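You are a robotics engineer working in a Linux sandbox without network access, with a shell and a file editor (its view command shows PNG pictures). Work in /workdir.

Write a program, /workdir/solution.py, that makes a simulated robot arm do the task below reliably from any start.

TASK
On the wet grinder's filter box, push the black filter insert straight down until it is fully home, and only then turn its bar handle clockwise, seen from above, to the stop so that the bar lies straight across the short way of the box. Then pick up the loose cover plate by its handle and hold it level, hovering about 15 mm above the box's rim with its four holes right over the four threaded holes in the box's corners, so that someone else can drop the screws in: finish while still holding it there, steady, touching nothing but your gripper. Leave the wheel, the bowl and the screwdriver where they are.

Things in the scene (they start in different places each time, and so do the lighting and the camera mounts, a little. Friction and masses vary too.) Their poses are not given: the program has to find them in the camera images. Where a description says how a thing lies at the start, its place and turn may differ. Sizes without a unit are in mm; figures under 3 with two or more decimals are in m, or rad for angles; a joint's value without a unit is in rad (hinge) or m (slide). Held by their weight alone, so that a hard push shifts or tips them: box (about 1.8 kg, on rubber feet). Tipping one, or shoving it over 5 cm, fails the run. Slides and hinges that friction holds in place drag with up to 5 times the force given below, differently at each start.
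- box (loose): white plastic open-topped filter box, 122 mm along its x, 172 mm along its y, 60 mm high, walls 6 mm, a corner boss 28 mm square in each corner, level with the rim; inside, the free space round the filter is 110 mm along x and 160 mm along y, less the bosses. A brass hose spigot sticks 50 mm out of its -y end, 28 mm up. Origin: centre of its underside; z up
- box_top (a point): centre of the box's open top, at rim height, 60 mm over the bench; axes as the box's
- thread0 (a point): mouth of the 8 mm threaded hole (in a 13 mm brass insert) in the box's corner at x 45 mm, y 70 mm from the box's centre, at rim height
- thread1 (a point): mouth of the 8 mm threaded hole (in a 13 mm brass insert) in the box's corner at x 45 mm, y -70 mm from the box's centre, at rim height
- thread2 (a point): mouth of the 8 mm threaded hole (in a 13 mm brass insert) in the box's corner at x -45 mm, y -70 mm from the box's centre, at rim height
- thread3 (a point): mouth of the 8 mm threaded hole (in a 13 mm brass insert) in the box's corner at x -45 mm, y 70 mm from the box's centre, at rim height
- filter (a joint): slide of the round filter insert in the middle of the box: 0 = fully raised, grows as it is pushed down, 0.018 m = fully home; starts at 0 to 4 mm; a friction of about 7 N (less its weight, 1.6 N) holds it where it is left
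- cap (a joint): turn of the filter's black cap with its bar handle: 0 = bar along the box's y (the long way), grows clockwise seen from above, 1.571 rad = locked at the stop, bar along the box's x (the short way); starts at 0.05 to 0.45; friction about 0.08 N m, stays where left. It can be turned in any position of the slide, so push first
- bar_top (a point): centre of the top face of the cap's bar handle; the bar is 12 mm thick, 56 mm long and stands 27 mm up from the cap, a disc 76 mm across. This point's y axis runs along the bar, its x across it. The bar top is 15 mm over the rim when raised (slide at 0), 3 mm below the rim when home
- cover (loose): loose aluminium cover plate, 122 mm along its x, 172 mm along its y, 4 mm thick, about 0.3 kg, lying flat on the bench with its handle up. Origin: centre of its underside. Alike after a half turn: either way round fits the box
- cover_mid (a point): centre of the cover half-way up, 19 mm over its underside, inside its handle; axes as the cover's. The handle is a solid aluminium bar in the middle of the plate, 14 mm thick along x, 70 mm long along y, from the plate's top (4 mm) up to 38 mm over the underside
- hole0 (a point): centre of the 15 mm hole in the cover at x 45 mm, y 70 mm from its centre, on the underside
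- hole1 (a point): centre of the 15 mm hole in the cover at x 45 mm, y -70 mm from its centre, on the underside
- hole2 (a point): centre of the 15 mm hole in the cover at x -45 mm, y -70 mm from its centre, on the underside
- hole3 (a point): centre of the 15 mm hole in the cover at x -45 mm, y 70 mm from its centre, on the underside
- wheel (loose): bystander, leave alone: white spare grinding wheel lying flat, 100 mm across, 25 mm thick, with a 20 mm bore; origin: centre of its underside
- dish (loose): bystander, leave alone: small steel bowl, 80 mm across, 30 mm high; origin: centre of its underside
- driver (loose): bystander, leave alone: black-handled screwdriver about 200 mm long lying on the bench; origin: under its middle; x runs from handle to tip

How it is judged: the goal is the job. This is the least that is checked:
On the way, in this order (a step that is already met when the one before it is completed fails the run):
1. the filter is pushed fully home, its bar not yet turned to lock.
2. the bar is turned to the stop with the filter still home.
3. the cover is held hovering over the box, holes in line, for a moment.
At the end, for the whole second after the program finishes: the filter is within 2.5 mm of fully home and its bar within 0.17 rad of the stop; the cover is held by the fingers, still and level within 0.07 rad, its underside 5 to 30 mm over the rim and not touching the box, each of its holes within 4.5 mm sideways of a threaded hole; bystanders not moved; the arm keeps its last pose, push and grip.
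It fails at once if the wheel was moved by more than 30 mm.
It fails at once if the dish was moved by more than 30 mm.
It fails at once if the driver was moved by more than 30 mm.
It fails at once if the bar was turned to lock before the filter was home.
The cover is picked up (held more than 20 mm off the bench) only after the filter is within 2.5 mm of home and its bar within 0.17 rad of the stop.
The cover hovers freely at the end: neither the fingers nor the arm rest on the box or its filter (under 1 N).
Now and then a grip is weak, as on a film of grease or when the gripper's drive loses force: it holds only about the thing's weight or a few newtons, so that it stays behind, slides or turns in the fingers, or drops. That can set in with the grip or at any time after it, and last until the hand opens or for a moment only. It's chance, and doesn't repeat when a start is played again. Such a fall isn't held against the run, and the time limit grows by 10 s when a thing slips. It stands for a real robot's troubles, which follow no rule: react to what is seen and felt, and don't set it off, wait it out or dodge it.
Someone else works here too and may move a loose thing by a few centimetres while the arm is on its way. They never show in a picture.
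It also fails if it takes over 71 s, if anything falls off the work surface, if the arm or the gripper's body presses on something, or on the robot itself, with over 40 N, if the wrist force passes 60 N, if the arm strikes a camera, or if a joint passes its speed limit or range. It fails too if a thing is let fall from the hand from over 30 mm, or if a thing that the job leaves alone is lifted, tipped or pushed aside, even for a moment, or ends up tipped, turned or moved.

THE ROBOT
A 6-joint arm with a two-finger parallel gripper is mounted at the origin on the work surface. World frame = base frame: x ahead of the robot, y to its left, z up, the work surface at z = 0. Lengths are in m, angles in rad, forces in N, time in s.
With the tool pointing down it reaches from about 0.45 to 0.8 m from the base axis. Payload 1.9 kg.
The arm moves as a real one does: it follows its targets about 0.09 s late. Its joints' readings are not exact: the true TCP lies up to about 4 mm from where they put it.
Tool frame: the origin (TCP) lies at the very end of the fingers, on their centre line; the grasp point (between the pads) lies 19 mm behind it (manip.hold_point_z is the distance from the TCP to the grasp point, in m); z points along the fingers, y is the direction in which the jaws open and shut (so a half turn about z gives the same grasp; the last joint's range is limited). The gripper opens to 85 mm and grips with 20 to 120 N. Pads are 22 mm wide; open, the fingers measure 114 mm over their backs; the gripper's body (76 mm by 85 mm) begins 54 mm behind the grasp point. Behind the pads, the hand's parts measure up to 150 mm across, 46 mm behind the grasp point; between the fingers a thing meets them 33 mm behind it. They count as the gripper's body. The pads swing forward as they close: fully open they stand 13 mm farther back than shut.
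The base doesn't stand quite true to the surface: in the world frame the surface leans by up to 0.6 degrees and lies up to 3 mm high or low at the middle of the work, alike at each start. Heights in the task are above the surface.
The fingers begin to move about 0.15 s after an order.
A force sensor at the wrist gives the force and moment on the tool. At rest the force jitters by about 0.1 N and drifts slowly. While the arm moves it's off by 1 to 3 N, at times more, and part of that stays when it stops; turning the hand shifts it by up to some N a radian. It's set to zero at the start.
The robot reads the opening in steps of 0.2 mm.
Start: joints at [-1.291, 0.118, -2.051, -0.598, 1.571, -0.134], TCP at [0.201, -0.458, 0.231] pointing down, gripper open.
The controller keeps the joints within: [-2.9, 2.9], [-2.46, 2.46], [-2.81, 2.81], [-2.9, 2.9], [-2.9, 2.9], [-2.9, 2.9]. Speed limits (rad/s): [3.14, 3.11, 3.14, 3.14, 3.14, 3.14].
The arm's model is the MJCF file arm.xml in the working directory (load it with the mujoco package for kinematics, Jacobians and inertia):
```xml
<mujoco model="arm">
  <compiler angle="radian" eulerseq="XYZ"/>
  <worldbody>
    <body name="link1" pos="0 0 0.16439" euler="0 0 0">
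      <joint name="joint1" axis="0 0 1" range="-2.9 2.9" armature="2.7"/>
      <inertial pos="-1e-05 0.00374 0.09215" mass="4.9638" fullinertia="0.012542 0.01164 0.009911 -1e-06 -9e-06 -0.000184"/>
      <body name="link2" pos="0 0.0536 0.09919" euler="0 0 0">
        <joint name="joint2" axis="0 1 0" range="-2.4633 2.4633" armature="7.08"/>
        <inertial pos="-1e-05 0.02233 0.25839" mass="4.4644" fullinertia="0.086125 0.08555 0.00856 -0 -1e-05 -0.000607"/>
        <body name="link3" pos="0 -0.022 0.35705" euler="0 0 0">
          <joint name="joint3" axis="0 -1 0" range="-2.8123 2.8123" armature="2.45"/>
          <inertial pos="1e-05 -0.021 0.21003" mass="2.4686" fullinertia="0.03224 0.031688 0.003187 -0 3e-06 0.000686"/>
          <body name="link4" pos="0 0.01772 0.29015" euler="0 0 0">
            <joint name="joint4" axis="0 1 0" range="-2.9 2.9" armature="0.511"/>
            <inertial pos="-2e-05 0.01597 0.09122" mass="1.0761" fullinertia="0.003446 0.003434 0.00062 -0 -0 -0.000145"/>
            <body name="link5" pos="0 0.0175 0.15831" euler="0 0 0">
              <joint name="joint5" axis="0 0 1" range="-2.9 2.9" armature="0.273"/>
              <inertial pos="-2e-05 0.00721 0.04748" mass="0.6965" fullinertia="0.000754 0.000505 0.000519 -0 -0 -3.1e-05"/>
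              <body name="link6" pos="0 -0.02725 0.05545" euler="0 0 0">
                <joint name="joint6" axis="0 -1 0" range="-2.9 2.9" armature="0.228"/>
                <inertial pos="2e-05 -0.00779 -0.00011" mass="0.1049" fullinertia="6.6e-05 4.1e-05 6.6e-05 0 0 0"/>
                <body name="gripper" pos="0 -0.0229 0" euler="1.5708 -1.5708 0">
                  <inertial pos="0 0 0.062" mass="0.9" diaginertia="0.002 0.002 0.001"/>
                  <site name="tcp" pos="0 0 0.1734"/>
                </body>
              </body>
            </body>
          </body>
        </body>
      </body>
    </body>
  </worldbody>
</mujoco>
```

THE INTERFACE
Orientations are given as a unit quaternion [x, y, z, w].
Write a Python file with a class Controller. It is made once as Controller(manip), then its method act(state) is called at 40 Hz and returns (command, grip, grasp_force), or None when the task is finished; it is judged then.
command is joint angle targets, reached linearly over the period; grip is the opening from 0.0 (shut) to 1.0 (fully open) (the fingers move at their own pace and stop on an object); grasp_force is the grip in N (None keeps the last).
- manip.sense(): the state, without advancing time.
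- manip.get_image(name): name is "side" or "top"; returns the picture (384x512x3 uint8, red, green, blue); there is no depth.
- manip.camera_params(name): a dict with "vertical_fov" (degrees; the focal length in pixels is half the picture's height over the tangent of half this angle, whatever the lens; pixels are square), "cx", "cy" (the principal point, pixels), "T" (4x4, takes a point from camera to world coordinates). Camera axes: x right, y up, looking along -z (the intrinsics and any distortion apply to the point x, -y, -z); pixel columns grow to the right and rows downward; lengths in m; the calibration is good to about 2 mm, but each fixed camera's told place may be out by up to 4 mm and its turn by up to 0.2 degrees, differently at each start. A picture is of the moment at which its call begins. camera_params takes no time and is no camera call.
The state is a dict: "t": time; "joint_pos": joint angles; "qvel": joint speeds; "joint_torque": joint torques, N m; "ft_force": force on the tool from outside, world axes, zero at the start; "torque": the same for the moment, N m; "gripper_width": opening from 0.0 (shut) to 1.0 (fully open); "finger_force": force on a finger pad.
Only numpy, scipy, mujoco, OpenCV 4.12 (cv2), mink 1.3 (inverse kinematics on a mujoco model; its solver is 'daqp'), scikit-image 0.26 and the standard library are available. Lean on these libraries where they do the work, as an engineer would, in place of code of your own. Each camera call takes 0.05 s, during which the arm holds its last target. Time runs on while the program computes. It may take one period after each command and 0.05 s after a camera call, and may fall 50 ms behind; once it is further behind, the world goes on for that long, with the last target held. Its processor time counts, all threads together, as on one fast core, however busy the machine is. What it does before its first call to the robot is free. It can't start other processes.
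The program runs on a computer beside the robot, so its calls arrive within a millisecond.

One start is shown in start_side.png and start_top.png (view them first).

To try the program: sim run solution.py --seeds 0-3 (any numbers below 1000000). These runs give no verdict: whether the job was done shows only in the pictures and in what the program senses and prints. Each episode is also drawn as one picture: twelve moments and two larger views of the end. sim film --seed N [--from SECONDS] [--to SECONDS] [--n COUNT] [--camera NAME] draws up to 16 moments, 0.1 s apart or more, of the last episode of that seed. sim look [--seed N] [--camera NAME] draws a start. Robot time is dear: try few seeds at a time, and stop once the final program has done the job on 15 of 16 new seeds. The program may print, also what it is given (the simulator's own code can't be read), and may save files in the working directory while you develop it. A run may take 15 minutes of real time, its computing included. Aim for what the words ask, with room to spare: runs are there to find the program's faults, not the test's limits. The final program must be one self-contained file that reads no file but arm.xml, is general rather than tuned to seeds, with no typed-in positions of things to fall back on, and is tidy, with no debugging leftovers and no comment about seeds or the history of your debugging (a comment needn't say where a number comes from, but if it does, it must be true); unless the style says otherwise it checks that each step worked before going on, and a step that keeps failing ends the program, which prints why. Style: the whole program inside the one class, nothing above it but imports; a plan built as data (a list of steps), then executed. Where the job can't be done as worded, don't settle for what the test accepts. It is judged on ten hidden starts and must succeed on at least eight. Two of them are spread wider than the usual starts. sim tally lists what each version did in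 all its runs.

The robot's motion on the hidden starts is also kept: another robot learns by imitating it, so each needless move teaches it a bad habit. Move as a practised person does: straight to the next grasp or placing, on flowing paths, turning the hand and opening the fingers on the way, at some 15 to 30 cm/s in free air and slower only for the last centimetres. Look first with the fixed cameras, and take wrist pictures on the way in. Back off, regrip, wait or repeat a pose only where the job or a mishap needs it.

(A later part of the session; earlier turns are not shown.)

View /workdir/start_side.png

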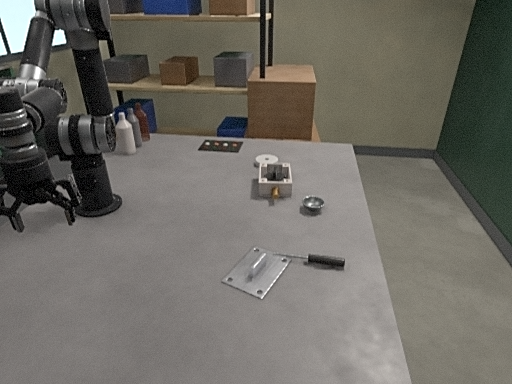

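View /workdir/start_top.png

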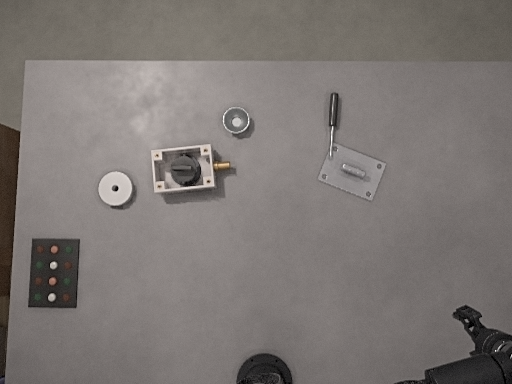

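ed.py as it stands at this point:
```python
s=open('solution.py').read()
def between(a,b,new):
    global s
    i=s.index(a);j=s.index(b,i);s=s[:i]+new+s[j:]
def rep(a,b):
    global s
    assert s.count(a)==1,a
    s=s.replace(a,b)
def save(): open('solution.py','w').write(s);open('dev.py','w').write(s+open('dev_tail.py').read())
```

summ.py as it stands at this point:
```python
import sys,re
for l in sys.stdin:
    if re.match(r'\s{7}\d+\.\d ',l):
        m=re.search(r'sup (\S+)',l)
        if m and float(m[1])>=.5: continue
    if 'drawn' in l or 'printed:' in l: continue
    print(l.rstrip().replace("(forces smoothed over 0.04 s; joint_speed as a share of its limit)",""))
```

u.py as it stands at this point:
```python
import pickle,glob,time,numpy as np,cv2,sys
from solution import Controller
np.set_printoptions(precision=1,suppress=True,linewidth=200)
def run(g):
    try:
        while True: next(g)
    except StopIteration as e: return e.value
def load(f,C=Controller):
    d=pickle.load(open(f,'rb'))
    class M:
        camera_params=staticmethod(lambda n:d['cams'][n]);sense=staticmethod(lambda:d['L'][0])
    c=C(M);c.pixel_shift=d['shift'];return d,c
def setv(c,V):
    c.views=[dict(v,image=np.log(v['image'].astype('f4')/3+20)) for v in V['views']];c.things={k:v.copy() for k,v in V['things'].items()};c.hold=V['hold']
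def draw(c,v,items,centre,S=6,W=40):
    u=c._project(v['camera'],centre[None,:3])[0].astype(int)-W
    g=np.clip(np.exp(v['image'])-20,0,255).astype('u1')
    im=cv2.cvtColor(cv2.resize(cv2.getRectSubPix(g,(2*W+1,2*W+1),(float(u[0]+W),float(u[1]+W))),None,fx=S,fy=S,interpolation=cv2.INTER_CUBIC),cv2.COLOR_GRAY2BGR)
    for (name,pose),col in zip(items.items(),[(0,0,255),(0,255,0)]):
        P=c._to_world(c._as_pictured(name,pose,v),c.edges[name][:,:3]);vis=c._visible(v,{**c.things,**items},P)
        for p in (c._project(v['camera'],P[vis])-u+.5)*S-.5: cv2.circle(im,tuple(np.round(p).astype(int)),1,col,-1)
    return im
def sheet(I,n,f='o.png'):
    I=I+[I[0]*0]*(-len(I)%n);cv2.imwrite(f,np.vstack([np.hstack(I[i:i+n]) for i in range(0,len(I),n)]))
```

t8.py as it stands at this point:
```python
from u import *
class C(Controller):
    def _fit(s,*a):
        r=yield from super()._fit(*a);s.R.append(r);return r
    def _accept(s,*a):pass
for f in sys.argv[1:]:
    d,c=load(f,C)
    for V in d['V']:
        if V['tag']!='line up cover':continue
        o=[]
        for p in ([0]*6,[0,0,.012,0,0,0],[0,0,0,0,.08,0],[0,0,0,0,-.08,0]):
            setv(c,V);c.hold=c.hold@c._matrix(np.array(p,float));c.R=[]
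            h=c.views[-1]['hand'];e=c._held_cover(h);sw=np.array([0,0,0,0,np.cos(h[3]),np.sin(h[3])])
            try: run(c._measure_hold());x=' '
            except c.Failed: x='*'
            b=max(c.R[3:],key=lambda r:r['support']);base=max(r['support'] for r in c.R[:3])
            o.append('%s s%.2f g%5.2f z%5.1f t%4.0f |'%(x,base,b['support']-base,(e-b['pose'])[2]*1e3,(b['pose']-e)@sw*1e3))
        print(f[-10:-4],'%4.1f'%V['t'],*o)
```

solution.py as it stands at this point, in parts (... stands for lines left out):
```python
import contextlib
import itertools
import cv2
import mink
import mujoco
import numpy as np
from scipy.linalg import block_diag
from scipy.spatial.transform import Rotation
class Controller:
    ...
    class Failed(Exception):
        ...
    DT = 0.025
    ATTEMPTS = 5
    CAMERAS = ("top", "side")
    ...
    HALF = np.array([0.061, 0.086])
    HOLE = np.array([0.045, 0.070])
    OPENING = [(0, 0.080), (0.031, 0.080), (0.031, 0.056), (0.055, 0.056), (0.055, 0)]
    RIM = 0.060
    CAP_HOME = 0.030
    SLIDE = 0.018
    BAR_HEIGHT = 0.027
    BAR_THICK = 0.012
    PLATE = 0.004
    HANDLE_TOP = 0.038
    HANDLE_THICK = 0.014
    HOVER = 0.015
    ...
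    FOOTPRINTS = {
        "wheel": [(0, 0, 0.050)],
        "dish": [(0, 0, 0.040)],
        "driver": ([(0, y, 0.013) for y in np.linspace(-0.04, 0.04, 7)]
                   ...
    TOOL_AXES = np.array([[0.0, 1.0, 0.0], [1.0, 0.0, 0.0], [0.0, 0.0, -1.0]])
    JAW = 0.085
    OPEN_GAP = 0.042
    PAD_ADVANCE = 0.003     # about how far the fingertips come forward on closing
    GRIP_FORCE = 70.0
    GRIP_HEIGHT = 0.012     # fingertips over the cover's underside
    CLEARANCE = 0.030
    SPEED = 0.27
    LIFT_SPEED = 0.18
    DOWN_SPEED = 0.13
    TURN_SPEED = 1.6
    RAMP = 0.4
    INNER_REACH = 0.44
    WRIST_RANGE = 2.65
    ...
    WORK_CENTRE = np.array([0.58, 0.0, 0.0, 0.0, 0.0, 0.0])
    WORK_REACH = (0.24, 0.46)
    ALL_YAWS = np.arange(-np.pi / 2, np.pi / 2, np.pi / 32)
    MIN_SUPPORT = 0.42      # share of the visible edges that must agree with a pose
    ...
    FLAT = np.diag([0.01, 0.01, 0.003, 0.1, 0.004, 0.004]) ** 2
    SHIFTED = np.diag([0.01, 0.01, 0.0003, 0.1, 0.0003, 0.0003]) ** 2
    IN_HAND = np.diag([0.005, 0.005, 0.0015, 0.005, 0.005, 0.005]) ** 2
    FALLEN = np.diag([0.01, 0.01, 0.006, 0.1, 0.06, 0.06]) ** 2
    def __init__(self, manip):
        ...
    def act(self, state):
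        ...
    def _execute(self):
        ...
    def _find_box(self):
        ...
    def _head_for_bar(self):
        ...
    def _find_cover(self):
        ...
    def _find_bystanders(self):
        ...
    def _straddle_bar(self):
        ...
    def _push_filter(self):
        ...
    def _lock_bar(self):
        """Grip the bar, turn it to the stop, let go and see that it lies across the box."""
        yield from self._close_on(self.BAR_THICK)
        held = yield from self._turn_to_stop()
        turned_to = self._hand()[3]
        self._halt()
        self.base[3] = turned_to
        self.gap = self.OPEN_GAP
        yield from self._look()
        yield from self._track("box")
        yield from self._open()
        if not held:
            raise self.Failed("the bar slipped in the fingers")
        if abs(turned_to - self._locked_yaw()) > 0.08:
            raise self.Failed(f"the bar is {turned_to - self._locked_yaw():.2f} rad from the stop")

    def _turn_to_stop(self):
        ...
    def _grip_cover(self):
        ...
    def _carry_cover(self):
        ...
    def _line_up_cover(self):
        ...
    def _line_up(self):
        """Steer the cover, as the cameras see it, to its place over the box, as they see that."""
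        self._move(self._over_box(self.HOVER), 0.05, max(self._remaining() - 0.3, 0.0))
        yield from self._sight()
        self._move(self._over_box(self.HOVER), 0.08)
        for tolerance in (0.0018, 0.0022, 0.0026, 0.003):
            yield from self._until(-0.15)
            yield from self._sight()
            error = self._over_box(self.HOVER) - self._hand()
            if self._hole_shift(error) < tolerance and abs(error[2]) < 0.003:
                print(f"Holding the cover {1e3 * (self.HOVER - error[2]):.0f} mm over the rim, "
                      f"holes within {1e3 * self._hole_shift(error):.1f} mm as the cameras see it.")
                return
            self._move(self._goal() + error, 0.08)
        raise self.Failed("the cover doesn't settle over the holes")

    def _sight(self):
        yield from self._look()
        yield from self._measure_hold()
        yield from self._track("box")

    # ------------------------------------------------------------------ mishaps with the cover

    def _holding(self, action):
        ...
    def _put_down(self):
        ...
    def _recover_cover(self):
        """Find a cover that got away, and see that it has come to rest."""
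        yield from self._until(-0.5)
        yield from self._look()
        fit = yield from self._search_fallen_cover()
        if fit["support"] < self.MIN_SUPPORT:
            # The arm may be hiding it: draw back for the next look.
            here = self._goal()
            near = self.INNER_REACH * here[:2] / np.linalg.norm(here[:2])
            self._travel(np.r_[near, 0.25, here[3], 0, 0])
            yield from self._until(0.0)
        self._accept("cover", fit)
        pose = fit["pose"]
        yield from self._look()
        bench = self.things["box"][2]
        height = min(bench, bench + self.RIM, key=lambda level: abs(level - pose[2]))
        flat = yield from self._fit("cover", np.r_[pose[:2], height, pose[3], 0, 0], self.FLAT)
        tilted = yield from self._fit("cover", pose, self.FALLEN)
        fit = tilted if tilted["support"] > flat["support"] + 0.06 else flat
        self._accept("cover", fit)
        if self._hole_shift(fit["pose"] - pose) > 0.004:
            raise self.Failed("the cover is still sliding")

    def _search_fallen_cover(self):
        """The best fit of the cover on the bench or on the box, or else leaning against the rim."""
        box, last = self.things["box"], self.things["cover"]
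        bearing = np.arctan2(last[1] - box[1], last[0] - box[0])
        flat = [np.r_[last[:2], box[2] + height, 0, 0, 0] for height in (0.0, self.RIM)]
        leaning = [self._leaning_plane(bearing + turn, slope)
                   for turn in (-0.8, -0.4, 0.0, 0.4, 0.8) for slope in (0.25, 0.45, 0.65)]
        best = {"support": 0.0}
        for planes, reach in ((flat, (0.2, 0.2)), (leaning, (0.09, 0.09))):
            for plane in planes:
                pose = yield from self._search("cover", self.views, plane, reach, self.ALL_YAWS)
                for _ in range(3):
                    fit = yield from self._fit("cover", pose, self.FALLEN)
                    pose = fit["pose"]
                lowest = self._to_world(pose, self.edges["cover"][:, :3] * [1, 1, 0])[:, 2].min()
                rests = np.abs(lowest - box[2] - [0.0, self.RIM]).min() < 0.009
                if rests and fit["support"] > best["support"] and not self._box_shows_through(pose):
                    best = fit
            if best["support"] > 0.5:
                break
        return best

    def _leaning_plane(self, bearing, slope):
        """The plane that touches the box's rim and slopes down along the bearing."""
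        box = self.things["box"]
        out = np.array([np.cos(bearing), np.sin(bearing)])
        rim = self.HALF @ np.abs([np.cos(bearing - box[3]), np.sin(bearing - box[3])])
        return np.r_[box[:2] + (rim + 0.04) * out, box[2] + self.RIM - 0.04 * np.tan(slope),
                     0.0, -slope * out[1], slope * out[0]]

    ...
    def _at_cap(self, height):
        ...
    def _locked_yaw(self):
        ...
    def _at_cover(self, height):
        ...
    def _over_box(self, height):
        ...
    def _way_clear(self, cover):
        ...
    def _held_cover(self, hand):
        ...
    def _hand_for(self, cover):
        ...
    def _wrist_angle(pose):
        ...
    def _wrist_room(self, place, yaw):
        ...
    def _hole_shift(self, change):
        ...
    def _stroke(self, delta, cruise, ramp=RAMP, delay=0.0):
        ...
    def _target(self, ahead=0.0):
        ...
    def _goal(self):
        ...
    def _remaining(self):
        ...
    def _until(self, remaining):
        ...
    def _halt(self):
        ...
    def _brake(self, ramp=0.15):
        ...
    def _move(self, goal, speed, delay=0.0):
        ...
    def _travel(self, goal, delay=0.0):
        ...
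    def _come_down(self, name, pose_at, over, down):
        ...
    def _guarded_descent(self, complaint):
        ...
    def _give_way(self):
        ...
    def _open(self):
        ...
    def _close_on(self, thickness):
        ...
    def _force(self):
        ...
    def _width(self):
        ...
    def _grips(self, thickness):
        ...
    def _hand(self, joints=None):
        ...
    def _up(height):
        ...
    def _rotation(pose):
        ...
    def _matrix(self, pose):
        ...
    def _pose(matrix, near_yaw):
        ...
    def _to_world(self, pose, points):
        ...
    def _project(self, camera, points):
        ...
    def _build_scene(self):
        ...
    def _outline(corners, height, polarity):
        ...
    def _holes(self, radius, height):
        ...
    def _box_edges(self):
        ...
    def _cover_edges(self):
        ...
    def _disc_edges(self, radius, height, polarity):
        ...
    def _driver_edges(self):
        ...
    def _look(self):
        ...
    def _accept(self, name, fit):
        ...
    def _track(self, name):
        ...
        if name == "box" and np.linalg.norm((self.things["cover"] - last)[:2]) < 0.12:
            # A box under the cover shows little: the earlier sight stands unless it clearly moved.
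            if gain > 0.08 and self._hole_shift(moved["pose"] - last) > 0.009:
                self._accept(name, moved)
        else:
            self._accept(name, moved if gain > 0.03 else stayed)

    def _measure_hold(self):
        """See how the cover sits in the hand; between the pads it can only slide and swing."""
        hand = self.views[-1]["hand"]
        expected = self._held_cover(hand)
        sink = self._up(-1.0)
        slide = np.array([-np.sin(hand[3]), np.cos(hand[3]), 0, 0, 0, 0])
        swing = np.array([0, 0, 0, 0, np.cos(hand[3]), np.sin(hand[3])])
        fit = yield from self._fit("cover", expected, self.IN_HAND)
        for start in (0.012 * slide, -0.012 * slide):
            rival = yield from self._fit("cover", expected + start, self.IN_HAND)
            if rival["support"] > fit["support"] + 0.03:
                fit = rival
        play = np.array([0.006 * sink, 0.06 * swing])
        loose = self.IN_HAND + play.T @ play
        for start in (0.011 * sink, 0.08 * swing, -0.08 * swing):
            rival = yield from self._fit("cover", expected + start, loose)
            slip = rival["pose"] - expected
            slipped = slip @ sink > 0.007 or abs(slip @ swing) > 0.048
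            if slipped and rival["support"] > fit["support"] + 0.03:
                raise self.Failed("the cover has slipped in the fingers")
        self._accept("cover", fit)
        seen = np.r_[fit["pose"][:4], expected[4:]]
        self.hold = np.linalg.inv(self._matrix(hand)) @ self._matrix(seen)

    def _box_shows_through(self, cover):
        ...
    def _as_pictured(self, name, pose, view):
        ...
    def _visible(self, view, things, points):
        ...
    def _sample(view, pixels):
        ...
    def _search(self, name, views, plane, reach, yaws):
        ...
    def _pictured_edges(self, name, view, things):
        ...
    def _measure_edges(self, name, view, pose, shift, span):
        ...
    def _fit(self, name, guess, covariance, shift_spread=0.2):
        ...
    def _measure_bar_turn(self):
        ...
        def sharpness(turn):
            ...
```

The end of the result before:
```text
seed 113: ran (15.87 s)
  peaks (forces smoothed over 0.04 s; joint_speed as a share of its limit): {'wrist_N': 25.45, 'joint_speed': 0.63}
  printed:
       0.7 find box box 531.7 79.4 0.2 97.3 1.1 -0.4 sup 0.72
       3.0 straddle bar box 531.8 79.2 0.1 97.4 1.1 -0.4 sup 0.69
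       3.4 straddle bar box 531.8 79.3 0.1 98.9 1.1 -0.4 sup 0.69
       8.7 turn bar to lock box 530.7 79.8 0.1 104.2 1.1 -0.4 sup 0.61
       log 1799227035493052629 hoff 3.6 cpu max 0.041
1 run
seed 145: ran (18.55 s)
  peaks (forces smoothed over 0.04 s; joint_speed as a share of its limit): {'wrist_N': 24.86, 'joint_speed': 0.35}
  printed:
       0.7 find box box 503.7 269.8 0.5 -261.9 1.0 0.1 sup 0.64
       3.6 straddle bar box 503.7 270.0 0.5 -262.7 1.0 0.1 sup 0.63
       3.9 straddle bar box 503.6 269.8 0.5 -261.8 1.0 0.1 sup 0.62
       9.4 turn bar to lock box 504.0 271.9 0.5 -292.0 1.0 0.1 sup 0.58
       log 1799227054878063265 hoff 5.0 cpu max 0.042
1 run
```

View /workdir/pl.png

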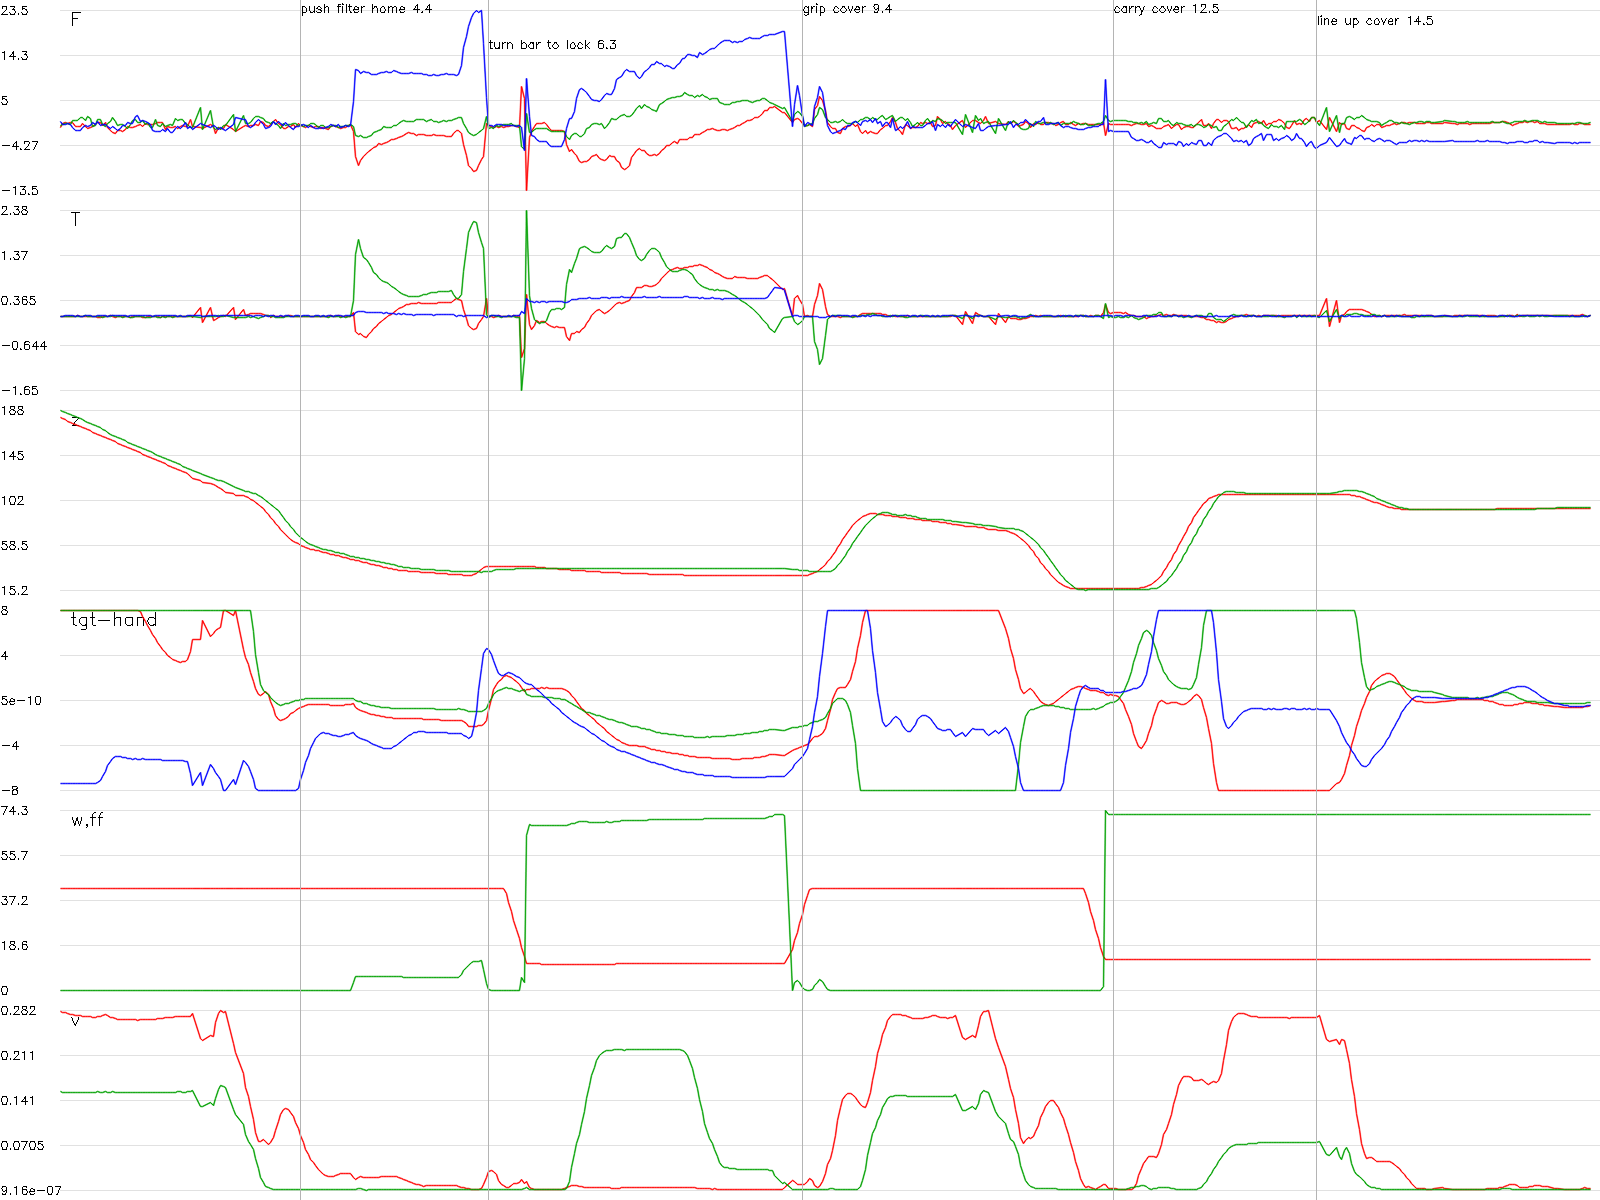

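```bash
cd /workdir; python - <<'E'
from ed import *
rep('''        self.base[3] = turned_to
''','''        self._stroke((self._hand() - self._goal()) * [1, 1, 1, 1, 0, 0], 0.08, 0.08)    # ease off
''')
save()
E
mv data/r_* old/; sim run dev.py --seeds 200-207 | python summ.py; sim tally | tail -2
```

```text
seed 200: ran (18.0 s)
  peaks : {'wrist_N': 23.25, 'joint_speed': 0.35}
    Holding the cover 15 mm over the rim, holes within 0.9 mm as the cameras see it.
       log 1799227089546830996 hoff 3.0 cpu max 0.042
seed 201: ran (16.55 s)
  peaks : {'wrist_N': 25.97, 'joint_speed': 0.35}
    Holding the cover 14 mm over the rim, holes within 1.7 mm as the cameras see it.
       log 1799227089641234696 hoff 3.5 cpu max 0.040
seed 202: ran (16.7 s)
  peaks : {'wrist_N': 24.5, 'joint_speed': 0.35}
    Holding the cover 14 mm over the rim, holes within 0.9 mm as the cameras see it.
       log 1799227089568783498 hoff 3.3 cpu max 0.041
seed 203: ran (25.42 s)
  peaks : {'wrist_N': 24.67, 'joint_speed': 0.64}; upsets: ['cover was moved 23 mm at 2.4 s']
    17.4 s: 'line up cover' failed: the cover has slipped in the fingers
       21.1 grip cover cover 537.3 193.8 61.8 -246.0 -13.9 -8.5 sup 0.48
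       21.3 grip cover cover 537.4 193.9 62.0 -242.6 -0.6 0.1 sup 0.49
    Holding the cover 15 mm over the rim, holes within 0.8 mm as the cameras see it.
       log 1799227089686177783 hoff 3.6 cpu max 0.046
seed 204: ran (25.22 s)
  peaks : {'wrist_N': 24.31, 'joint_speed': 0.65}
    13.3 s: 'carry cover' failed: the grip on the cover gave way
    19.4 s: 'carry cover' failed: the grip on the cover gave way
    Holding the cover 15 mm over the rim, holes within 0.4 mm as the cameras see it.
       log 1799227110389700314 hoff 4.0 cpu max 0.043
seed 205: ran (15.75 s)
  peaks : {'wrist_N': 26.24, 'joint_speed': 0.37}; upsets: ['cover was moved 21 mm at 9.4 s']
    Holding the cover 14 mm over the rim, holes within 1.1 mm as the cameras see it.
       log 1799227112205122809 hoff 3.4 cpu max 0.041
seed 206: ran (15.42 s)
  peaks : {'wrist_N': 25.02, 'joint_speed': 0.63}; upsets: ['cover was moved 22 mm at 9.4 s']
    Holding the cover 14 mm over the rim, holes within 1.2 mm as the cameras see it.
       log 1799227116964968762 hoff 3.6 cpu max 0.042
seed 207: ran (25.97 s, 0.25 s of it while the program computed)
  peaks : {'wrist_N': 23.91, 'joint_speed': 0.54}; upsets: ['cover was moved 16 mm at 2.0 s']
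    16.5 s: 'line up cover' failed: the cover has slipped in the fingers
       20.5 grip cover cover 592.7 152.4 61.6 59.3 -12.6 17.6 sup 0.49
       20.8 grip cover cover 592.9 152.1 61.9 59.2 -0.1 0.2 sup 0.49
    Holding the cover 14 mm over the rim, holes within 1.6 mm as the cameras see it.
       log 1799227130758418706 hoff 3.7 cpu max 0.045
8 run
version 11, dev.py: 8 runs, on seeds 200-207; peak wrist force 26 N, highest fall 0 mm, largest shift of a thing to be left alone 0 mm
The program as it stands hasn't run.
```

```bash
cd /workdir; python t8.py data/r_* | cut -c1-48; python - <<'E'
from u import *
I=[]
for f,t0 in(('data/r_1799227089686177783.pkl',17.4),('data/r_1799227130758418706.pkl',16.5)):
    d,c=load(f)
    for V in [V for V in d['V'] if V['tag']=='line up cover'][:2]+[d['V'][-1]]:
        setv(c,V);e=c._held_cover(c.views[-1]['hand']);print(V['t'],e*1e3,c.things['box']*1e3)
        I+=[draw(c,v,{'cover':e},e) for v in c.views]
    L=[l for l in d['L'] if l['tag'] in('carry cover','line up cover') and l['t']<t0+.1]
    print([round(l['finger_force']) for l in L[::4]]);print([round(l['hand'][2]*1e3,1) for l in L[-12:]],[round(l['ft_force'][2],1) for l in L[-12:]],L[0]['hand']*1e3)
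sheet(I,4)
d,c=load('data/r_1799227110389700314.pkl')
print([(round(l['t'],1),round(l['finger_force']),round(l['gripper_width']*85),round(l['hand'][2]*1e3)) for l in d['L'][::4] if 11<l['t']<20])
E
```

View /workdir/o.png

```text
830996 14.2   s0.62 g 0.01 z  1.2 t  12 | * s0.4
830996 15.3   s0.69 g-0.04 z  1.8 t   4 | * s0.4
830996 16.4   s0.65 g-0.00 z  0.1 t  -9 | * s0.3
783498 14.0   s0.76 g 0.02 z  0.6 t -21 | * s0.5
783498 15.2   s0.64 g 0.03 z  0.8 t -29 | * s0.4
234696 13.8   s0.62 g 0.03 z  1.1 t -22 | * s0.5
234696 15.0   s0.52 g 0.01 z -0.4 t   9 | * s0.3
177783 13.7   s0.51 g 0.01 z  3.6 t   3 | * s0.3
177783 14.8   s0.54 g 0.02 z -0.2 t  -4 | * s0.3
177783 15.9 * s0.53 g 0.04 z  8.2 t 112 | * s0.3
177783 22.8   s0.66 g-0.06 z  2.0 t -48 | * s0.4
177783 23.9   s0.54 g 0.01 z  1.0 t  -2 | * s0.3
700314 22.6   s0.64 g-0.00 z -0.7 t  -9 | * s0.3
700314 23.7   s0.66 g-0.01 z  0.3 t  -5 | * s0.3
122809 13.1   s0.79 g-0.02 z -0.9 t -19 | * s0.6
122809 14.2   s0.62 g-0.00 z -1.4 t -22 | * s0.4
968762 12.7   s0.62 g 0.03 z -0.1 t  38 | * s0.5
968762 13.9   s0.68 g 0.02 z  0.2 t   4 | * s0.4
418706 13.1   s0.71 g-0.00 z -0.4 t -30 | * s0.6
418706 14.2   s0.59 g 0.00 z -0.4 t  13 | * s0.3
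418706 15.3 * s0.54 g 0.04 z -0.9 t -62 | * s0.3
418706 22.2   s0.51 g 0.03 z  2.7 t  35 | * s0.3
418706 23.3   s0.62 g 0.01 z  0.2 t   7 | * s0.3
418706 24.4   s0.56 g 0.00 z  1.0 t  -8 | * s0.3
13.65 [ 524.4  132.9   92.7 -269.4    1.7   -3.5] [ 537.1  197.1    1.2 -230.7    1.4   -0. ]
14.8 [ 536.8  197.6   76.  -231.     1.3    0.4] [ 537.1  197.1    1.2 -230.7    1.4   -0. ]
23.875 [ 536.8  198.2   76.4 -228.8    1.3   -0.5] [ 537.1  197.1    1.2 -230.7    1.4   -0. ]
[72, 72, 71, 71, 71, 71, 71, 71, 71, 71, 71, 71, 71, 71, 71, 71, 71, 71, 71, 71, 71, 71, 71, 71, 71, 71, 71, 71, 71, 71, 71, 71, 71, 71, 71, 71, 71, 71, 71, 71, 71, 71, 71, 71, 71, 71, 71, 71, 72, 72]
[np.float64(80.0), np.float64(79.8), np.float64(79.8), np.float64(79.8), np.float64(79.8), np.float64(79.8), np.float64(79.8), np.float64(79.8), np.float64(79.8), np.float64(79.8), np.float64(79.8), np.float64(79.8)] [np.float64(-2.9), np.float64(1.9), np.float64(1.1), np.float64(-0.5), np.float64(0.3), np.float64(0.3), np.float64(0.0), np.float64(0.1), np.float64(0.0), np.float64(-0.0), np.float64(-0.0), np.float64(0.1)] [ 485.3  -62.7   16.9 -385.9    0.1   -1. ]
13.05 [  580.7    80.6    93.8 -2850.1    -1.4    -6.9] [592.5 148.6   0.6  59.9   2.1  -0.9]
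14.2 [  592.4   148.5    75.5 -3081.8     1.9    -0.7] [592.5 148.6   0.6  59.9   2.1  -0.9]
24.425 [  592.3   149.5    75.5 -3080.8     2.     -0.7] [592.5 148.6   0.6  59.9   2.1  -0.9]
[72, 72, 72, 72, 72, 72, 72, 72, 72, 72, 72, 72, 72, 72, 72, 72, 72, 72, 72, 72, 72, 72, 72, 72, 72, 72, 72, 72, 72, 72, 72, 72, 72, 72, 72, 72, 72, 72, 72, 72, 72, 72, 72, 72, 72, 72, 73]
[np.float64(82.5), np.float64(81.9), np.float64(81.3), np.float64(80.7), np.float64(80.2), np.float64(79.7), np.float64(79.2), np.float64(78.7), np.float64(78.3), np.float64(78.0), np.float64(78.0), np.float64(78.0)] [np.float64(-2.8), np.float64(-2.7), np.float64(-2.7), np.float64(-2.7), np.float64(-2.5), np.float64(-2.8), np.float64(-2.8), np.float64(-2.9), np.float64(-2.9), np.float64(3.3), np.float64(5.1), np.float64(3.4)] [  548.5   -80.6    15.5 -2271.3    -1.4     0.3]
[(11.1, 0, 42, 73), (11.2, 0, 42, 67), (11.3, 0, 42, 55), (11.4, 0, 42, 42), (11.5, 0, 42, 29), (11.6, 0, 42, 20), (11.7, 0, 42, 16), (11.8, 0, 29, 16), (11.9, 3, 14, 16), (12.0, 72, 12, 16), (12.1, 72, 12, 16), (12.2, 12, 14, 16), (12.3, 6, 14, 21), (12.4, 5, 14, 27), (12.5, 6, 14, 27), (12.6, 6, 14, 25), (12.7, 7, 14, 22), (12.8, 7, 14, 20), (12.9, 8, 14, 17), (13.0, 8, 14, 16), (13.1, 7, 14, 15), (13.2, 7, 14, 15), (13.3, 7, 14, 15), (13.4, 7, 14, 15), (13.5, 0, 23, 15), (13.6, 0, 38, 15), (13.7, 0, 42, 15), (13.8, 0, 42, 15), (13.9, 0, 42, 15), (14.1, 0, 42, 15), (14.2, 0, 42, 15), (14.3, 0, 42, 15), (14.4, 0, 42, 15), (14.5, 0, 42, 15), (14.6, 0, 42, 15), (14.7, 0, 42, 15), (14.8, 0, 42, 15), (15.0, 0, 42, 15), (15.1, 0, 42, 15), (15.2, 0, 42, 15), (15.3, 0, 42, 15), (15.4, 0, 42, 15), (15.5, 0, 40, 15), (15.6, 0, 25, 15), (15.7, 73, 12, 16), (15.8, 72, 12, 16), (15.9, 71, 12, 16), (16.0, 70, 12, 18), (16.1, 70, 12, 26), (16.2, 70, 12, 41), (16.3, 70, 12, 59), (16.4, 70, 12, 76), (16.5, 70, 12, 93), (16.6, 70, 12, 103), (16.7, 70, 12, 107), (16.8, 70, 12, 108), (16.9, 70, 12, 109), (17.0, 70, 12, 109), (17.1, 29, 13, 109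), (17.2, 75, 12, 109), (17.3, 75, 12, 109), (17.4, 75, 12, 108), (17.5, 75, 12, 107), (17.6, 75, 12, 108), (17.7, 75, 12, 108), (17.8, 75, 12, 108), (17.9, 75, 12, 108), (18.0, 75, 12, 107), (18.1, 75, 12, 107), (18.2, 75, 12, 105), (18.3, 75, 12, 103), (18.4, 75, 12, 101), (18.5, 75, 12, 100), (18.6, 75, 12, 98), (18.7, 75, 12, 95), (18.8, 75, 12, 93), (18.9, 75, 12, 91), (19.0, 75, 12, 89), (19.1, 75, 12, 87), (19.2, 75, 12, 85), (19.3, 75, 12, 83), (19.4, 77, 12, 82), (19.5, 77, 12, 82), (19.6, 0, 18, 82), (19.7, 0, 33, 81), (19.8, 0, 42, 81), (19.9, 0, 42, 80)]
```

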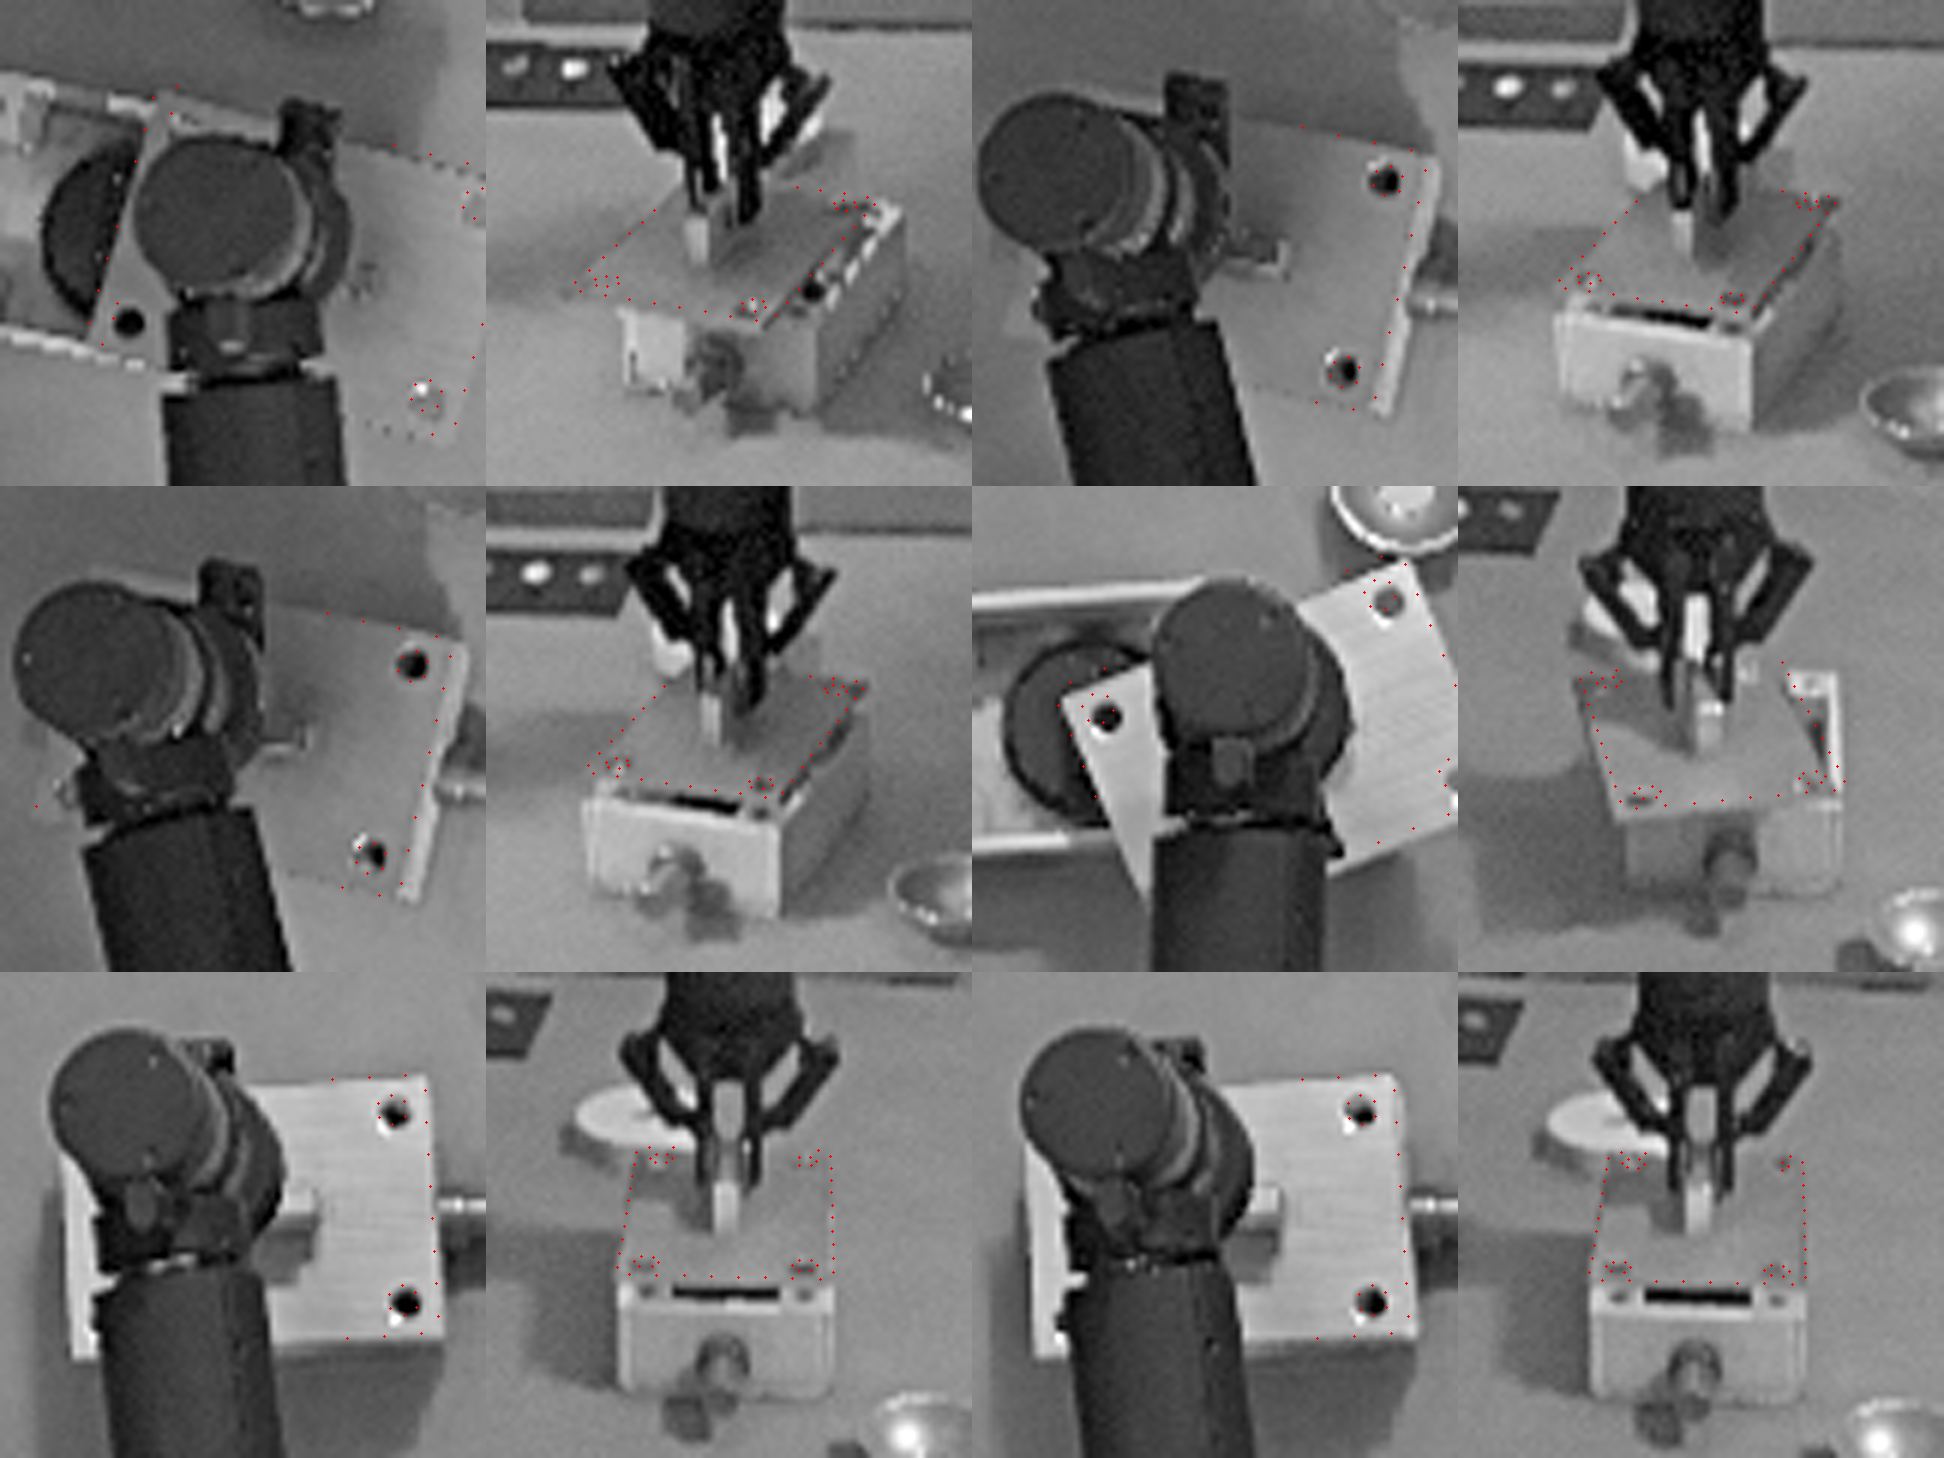

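```bash
cd /workdir; python - <<'E'
from ed import *
rep('if slipped and rival["support"] > fit["support"] + 0.03:','if slipped and rival["support"] > fit["support"] + 0.08:')
rep('''            if rival["support"] > fit["support"] + 0.03:
                fit = rival''','''            if rival["support"] > fit["support"] + 0.06:
                fit = rival''')
rep('''        seen = np.r_[fit["pose"][:4], expected[4:]]
''','''        change = (fit["pose"] - expected) * [1, 1, 1, 1, 0, 0]
        seen = expected + (trust if self._hole_shift(change) < 0.004 else 1.0) * change
''')
rep('''    def _measure_hold(self):
        """See how the cover sits in the hand; between the pads it can only slide and swing."""''','''    def _measure_hold(self, trust):
        """See how the cover sits in the hand; between the pads it can only slide, sink and swing.

        A small difference from what was known before is taken over by the share trust.
        """''')
rep('''    def _sight(self):
        yield from self._look()
        yield from self._measure_hold()''','''    def _sight(self, trust):
        yield from self._look()
        yield from self._measure_hold(trust)''')
rep('''        yield from self._sight()
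        self._move''','''        yield from self._sight(trust=1.0)
        self._move''')
rep('''            yield from self._sight()
''','''            yield from self._sight(trust=0.5)
''')
rep('(0.0018, 0.0022, 0.0026, 0.003)','(0.0018, 0.002, 0.0024, 0.0028)')
between('''        """Find a cover that got away, and see''','        yield from self._until(-0.5)','''        """Find the cover again, where it was put down or wherever it has come to rest."""
        last = self.things["cover"]
        if self._rests(last):
            self.things["cover"] = self._laid_flat(last)
            yield from self._look()
            with contextlib.suppress(self.Failed):
                yield from self._track("cover")
                if not self._box_shows_through(self.things["cover"]):
                    return
''')
between('        bench = self.things["box"][2]\n','        tilted = yield','''        flat = yield from self._fit("cover", self._laid_flat(pose), self.FLAT)
''')
between('                lowest = self._to_world','                    best = fit','''                if (fit["support"] > best["support"] and self._rests(pose)
                        and not self._box_shows_through(pose)):
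''')
rep('''    def _leaning_plane(''','''    def _rests(self, cover):
        """Whether a cover at this pose has its lowest point on the bench or on the rim."""
        lowest = self._to_world(cover, self.edges["cover"][:, :3] * [1, 1, 0])[:, 2].min()
        return np.abs(lowest - self.things["box"][2] - [0.0, self.RIM]).min() < 0.009

    def _laid_flat(self, cover):
        bench = self.things["box"][2]
        height = min(bench, bench + self.RIM, key=lambda level: abs(level - cover[2]))
        return np.r_[cover[:2], height, cover[3], 0, 0]

    def _leaning_plane(''')
rep('if best["support"] > 0.5:','if best["support"] > 0.47:')
save()
E
sed -i 's/_measure_hold()/_measure_hold(1.)/' t7.py t8.py; python t7.py data/r_* old/r_17992265* old/r_17992269*| grep "FALSE\|line\|grip\|strad"
python - <<'E'
from u import *
# a set-down cover, tracked from the pictures taken right after each set-down
for f in sorted(glob.glob('data/r_*')):
    d,c=load(f);VV=d['V']
    for V in VV:
        h=V['views'][0]['hand']
        if V['tag']=='grip cover' and np.linalg.norm((h-V['things']['cover'])[:2])<.012 and h[2]-V['things']['cover'][2]<.025:
            setv(c,V);l=c.things['cover'].copy();c.things['cover']=c._laid_flat(l)
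            try: run(c._track('cover'));print(f[-10:],V['t'],c._rests(l),(c.things['cover']-l)*1e3,c._box_shows_through(c.things['cover']))
            except c.Failed as e: print(f,V['t'],e)
E
```

```text
grip cover 159 [0.  0.1 0.5 5.1]
line up cover 48 caught 0 fixed 0 missed 0
line up cover near 87 [  2.7   6.9  46.2 999. ]
line up cover near t07 29 caught 25 fixed 0 missed 4
line up cover near t2 29 caught 20 fixed 0 missed 9
line up cover near tm07 29 caught 18 fixed 0 missed 11
line up cover near y15 29 caught 1 fixed 28 missed 0
line up cover near y8 29 caught 0 fixed 25 missed 4
line up cover near z12 29 caught 29 fixed 0 missed 0
line up cover near z20 29 caught 29 fixed 0 missed 0
line up cover near z7 29 caught 18 fixed 1 missed 10
line up cover t07 16 caught 7 fixed 0 missed 9
line up cover t2 16 caught 11 fixed 0 missed 5
line up cover tm07 16 caught 10 fixed 0 missed 6
line up cover y15 16 caught 0 fixed 16 missed 0
line up cover y8 16 caught 0 fixed 16 missed 0
line up cover z12 16 caught 15 fixed 0 missed 1
line up cover z20 16 caught 16 fixed 0 missed 0
line up cover z7 16 caught 3 fixed 4 missed 9
straddle bar 102 caught 0 fixed 0 missed 0
177783.pkl 18.225 True [ -0.3  -2.4  -0.4 -10.8  -1.7   1.1] False
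177783.pkl 21.275 True [ 0.2  0.4 -0.6  2.9 13.9  8.5] False
700314.pkl 14.125 True [ 0.2 -1.   1.3 -1.2 -1.  -1.5] False
700314.pkl 14.925 True [ 0.1 -0.2  0.6 -0.3 -6.3 -9.4] False
700314.pkl 20.275 True [ 0.3 -1.1 -5.6  5.3 -1.3  5.2] False
700314.pkl 21.075 True [ -0.3  -0.1  -0.3   0.1  -2.8 -14.2] False
418706.pkl 17.4 True [  0.4   3.7  -1.2 -15.7  -2.6   3. ] False
418706.pkl 20.7 True [  1.2   0.1  -0.9 -16.2  12.6 -17.6] False
```

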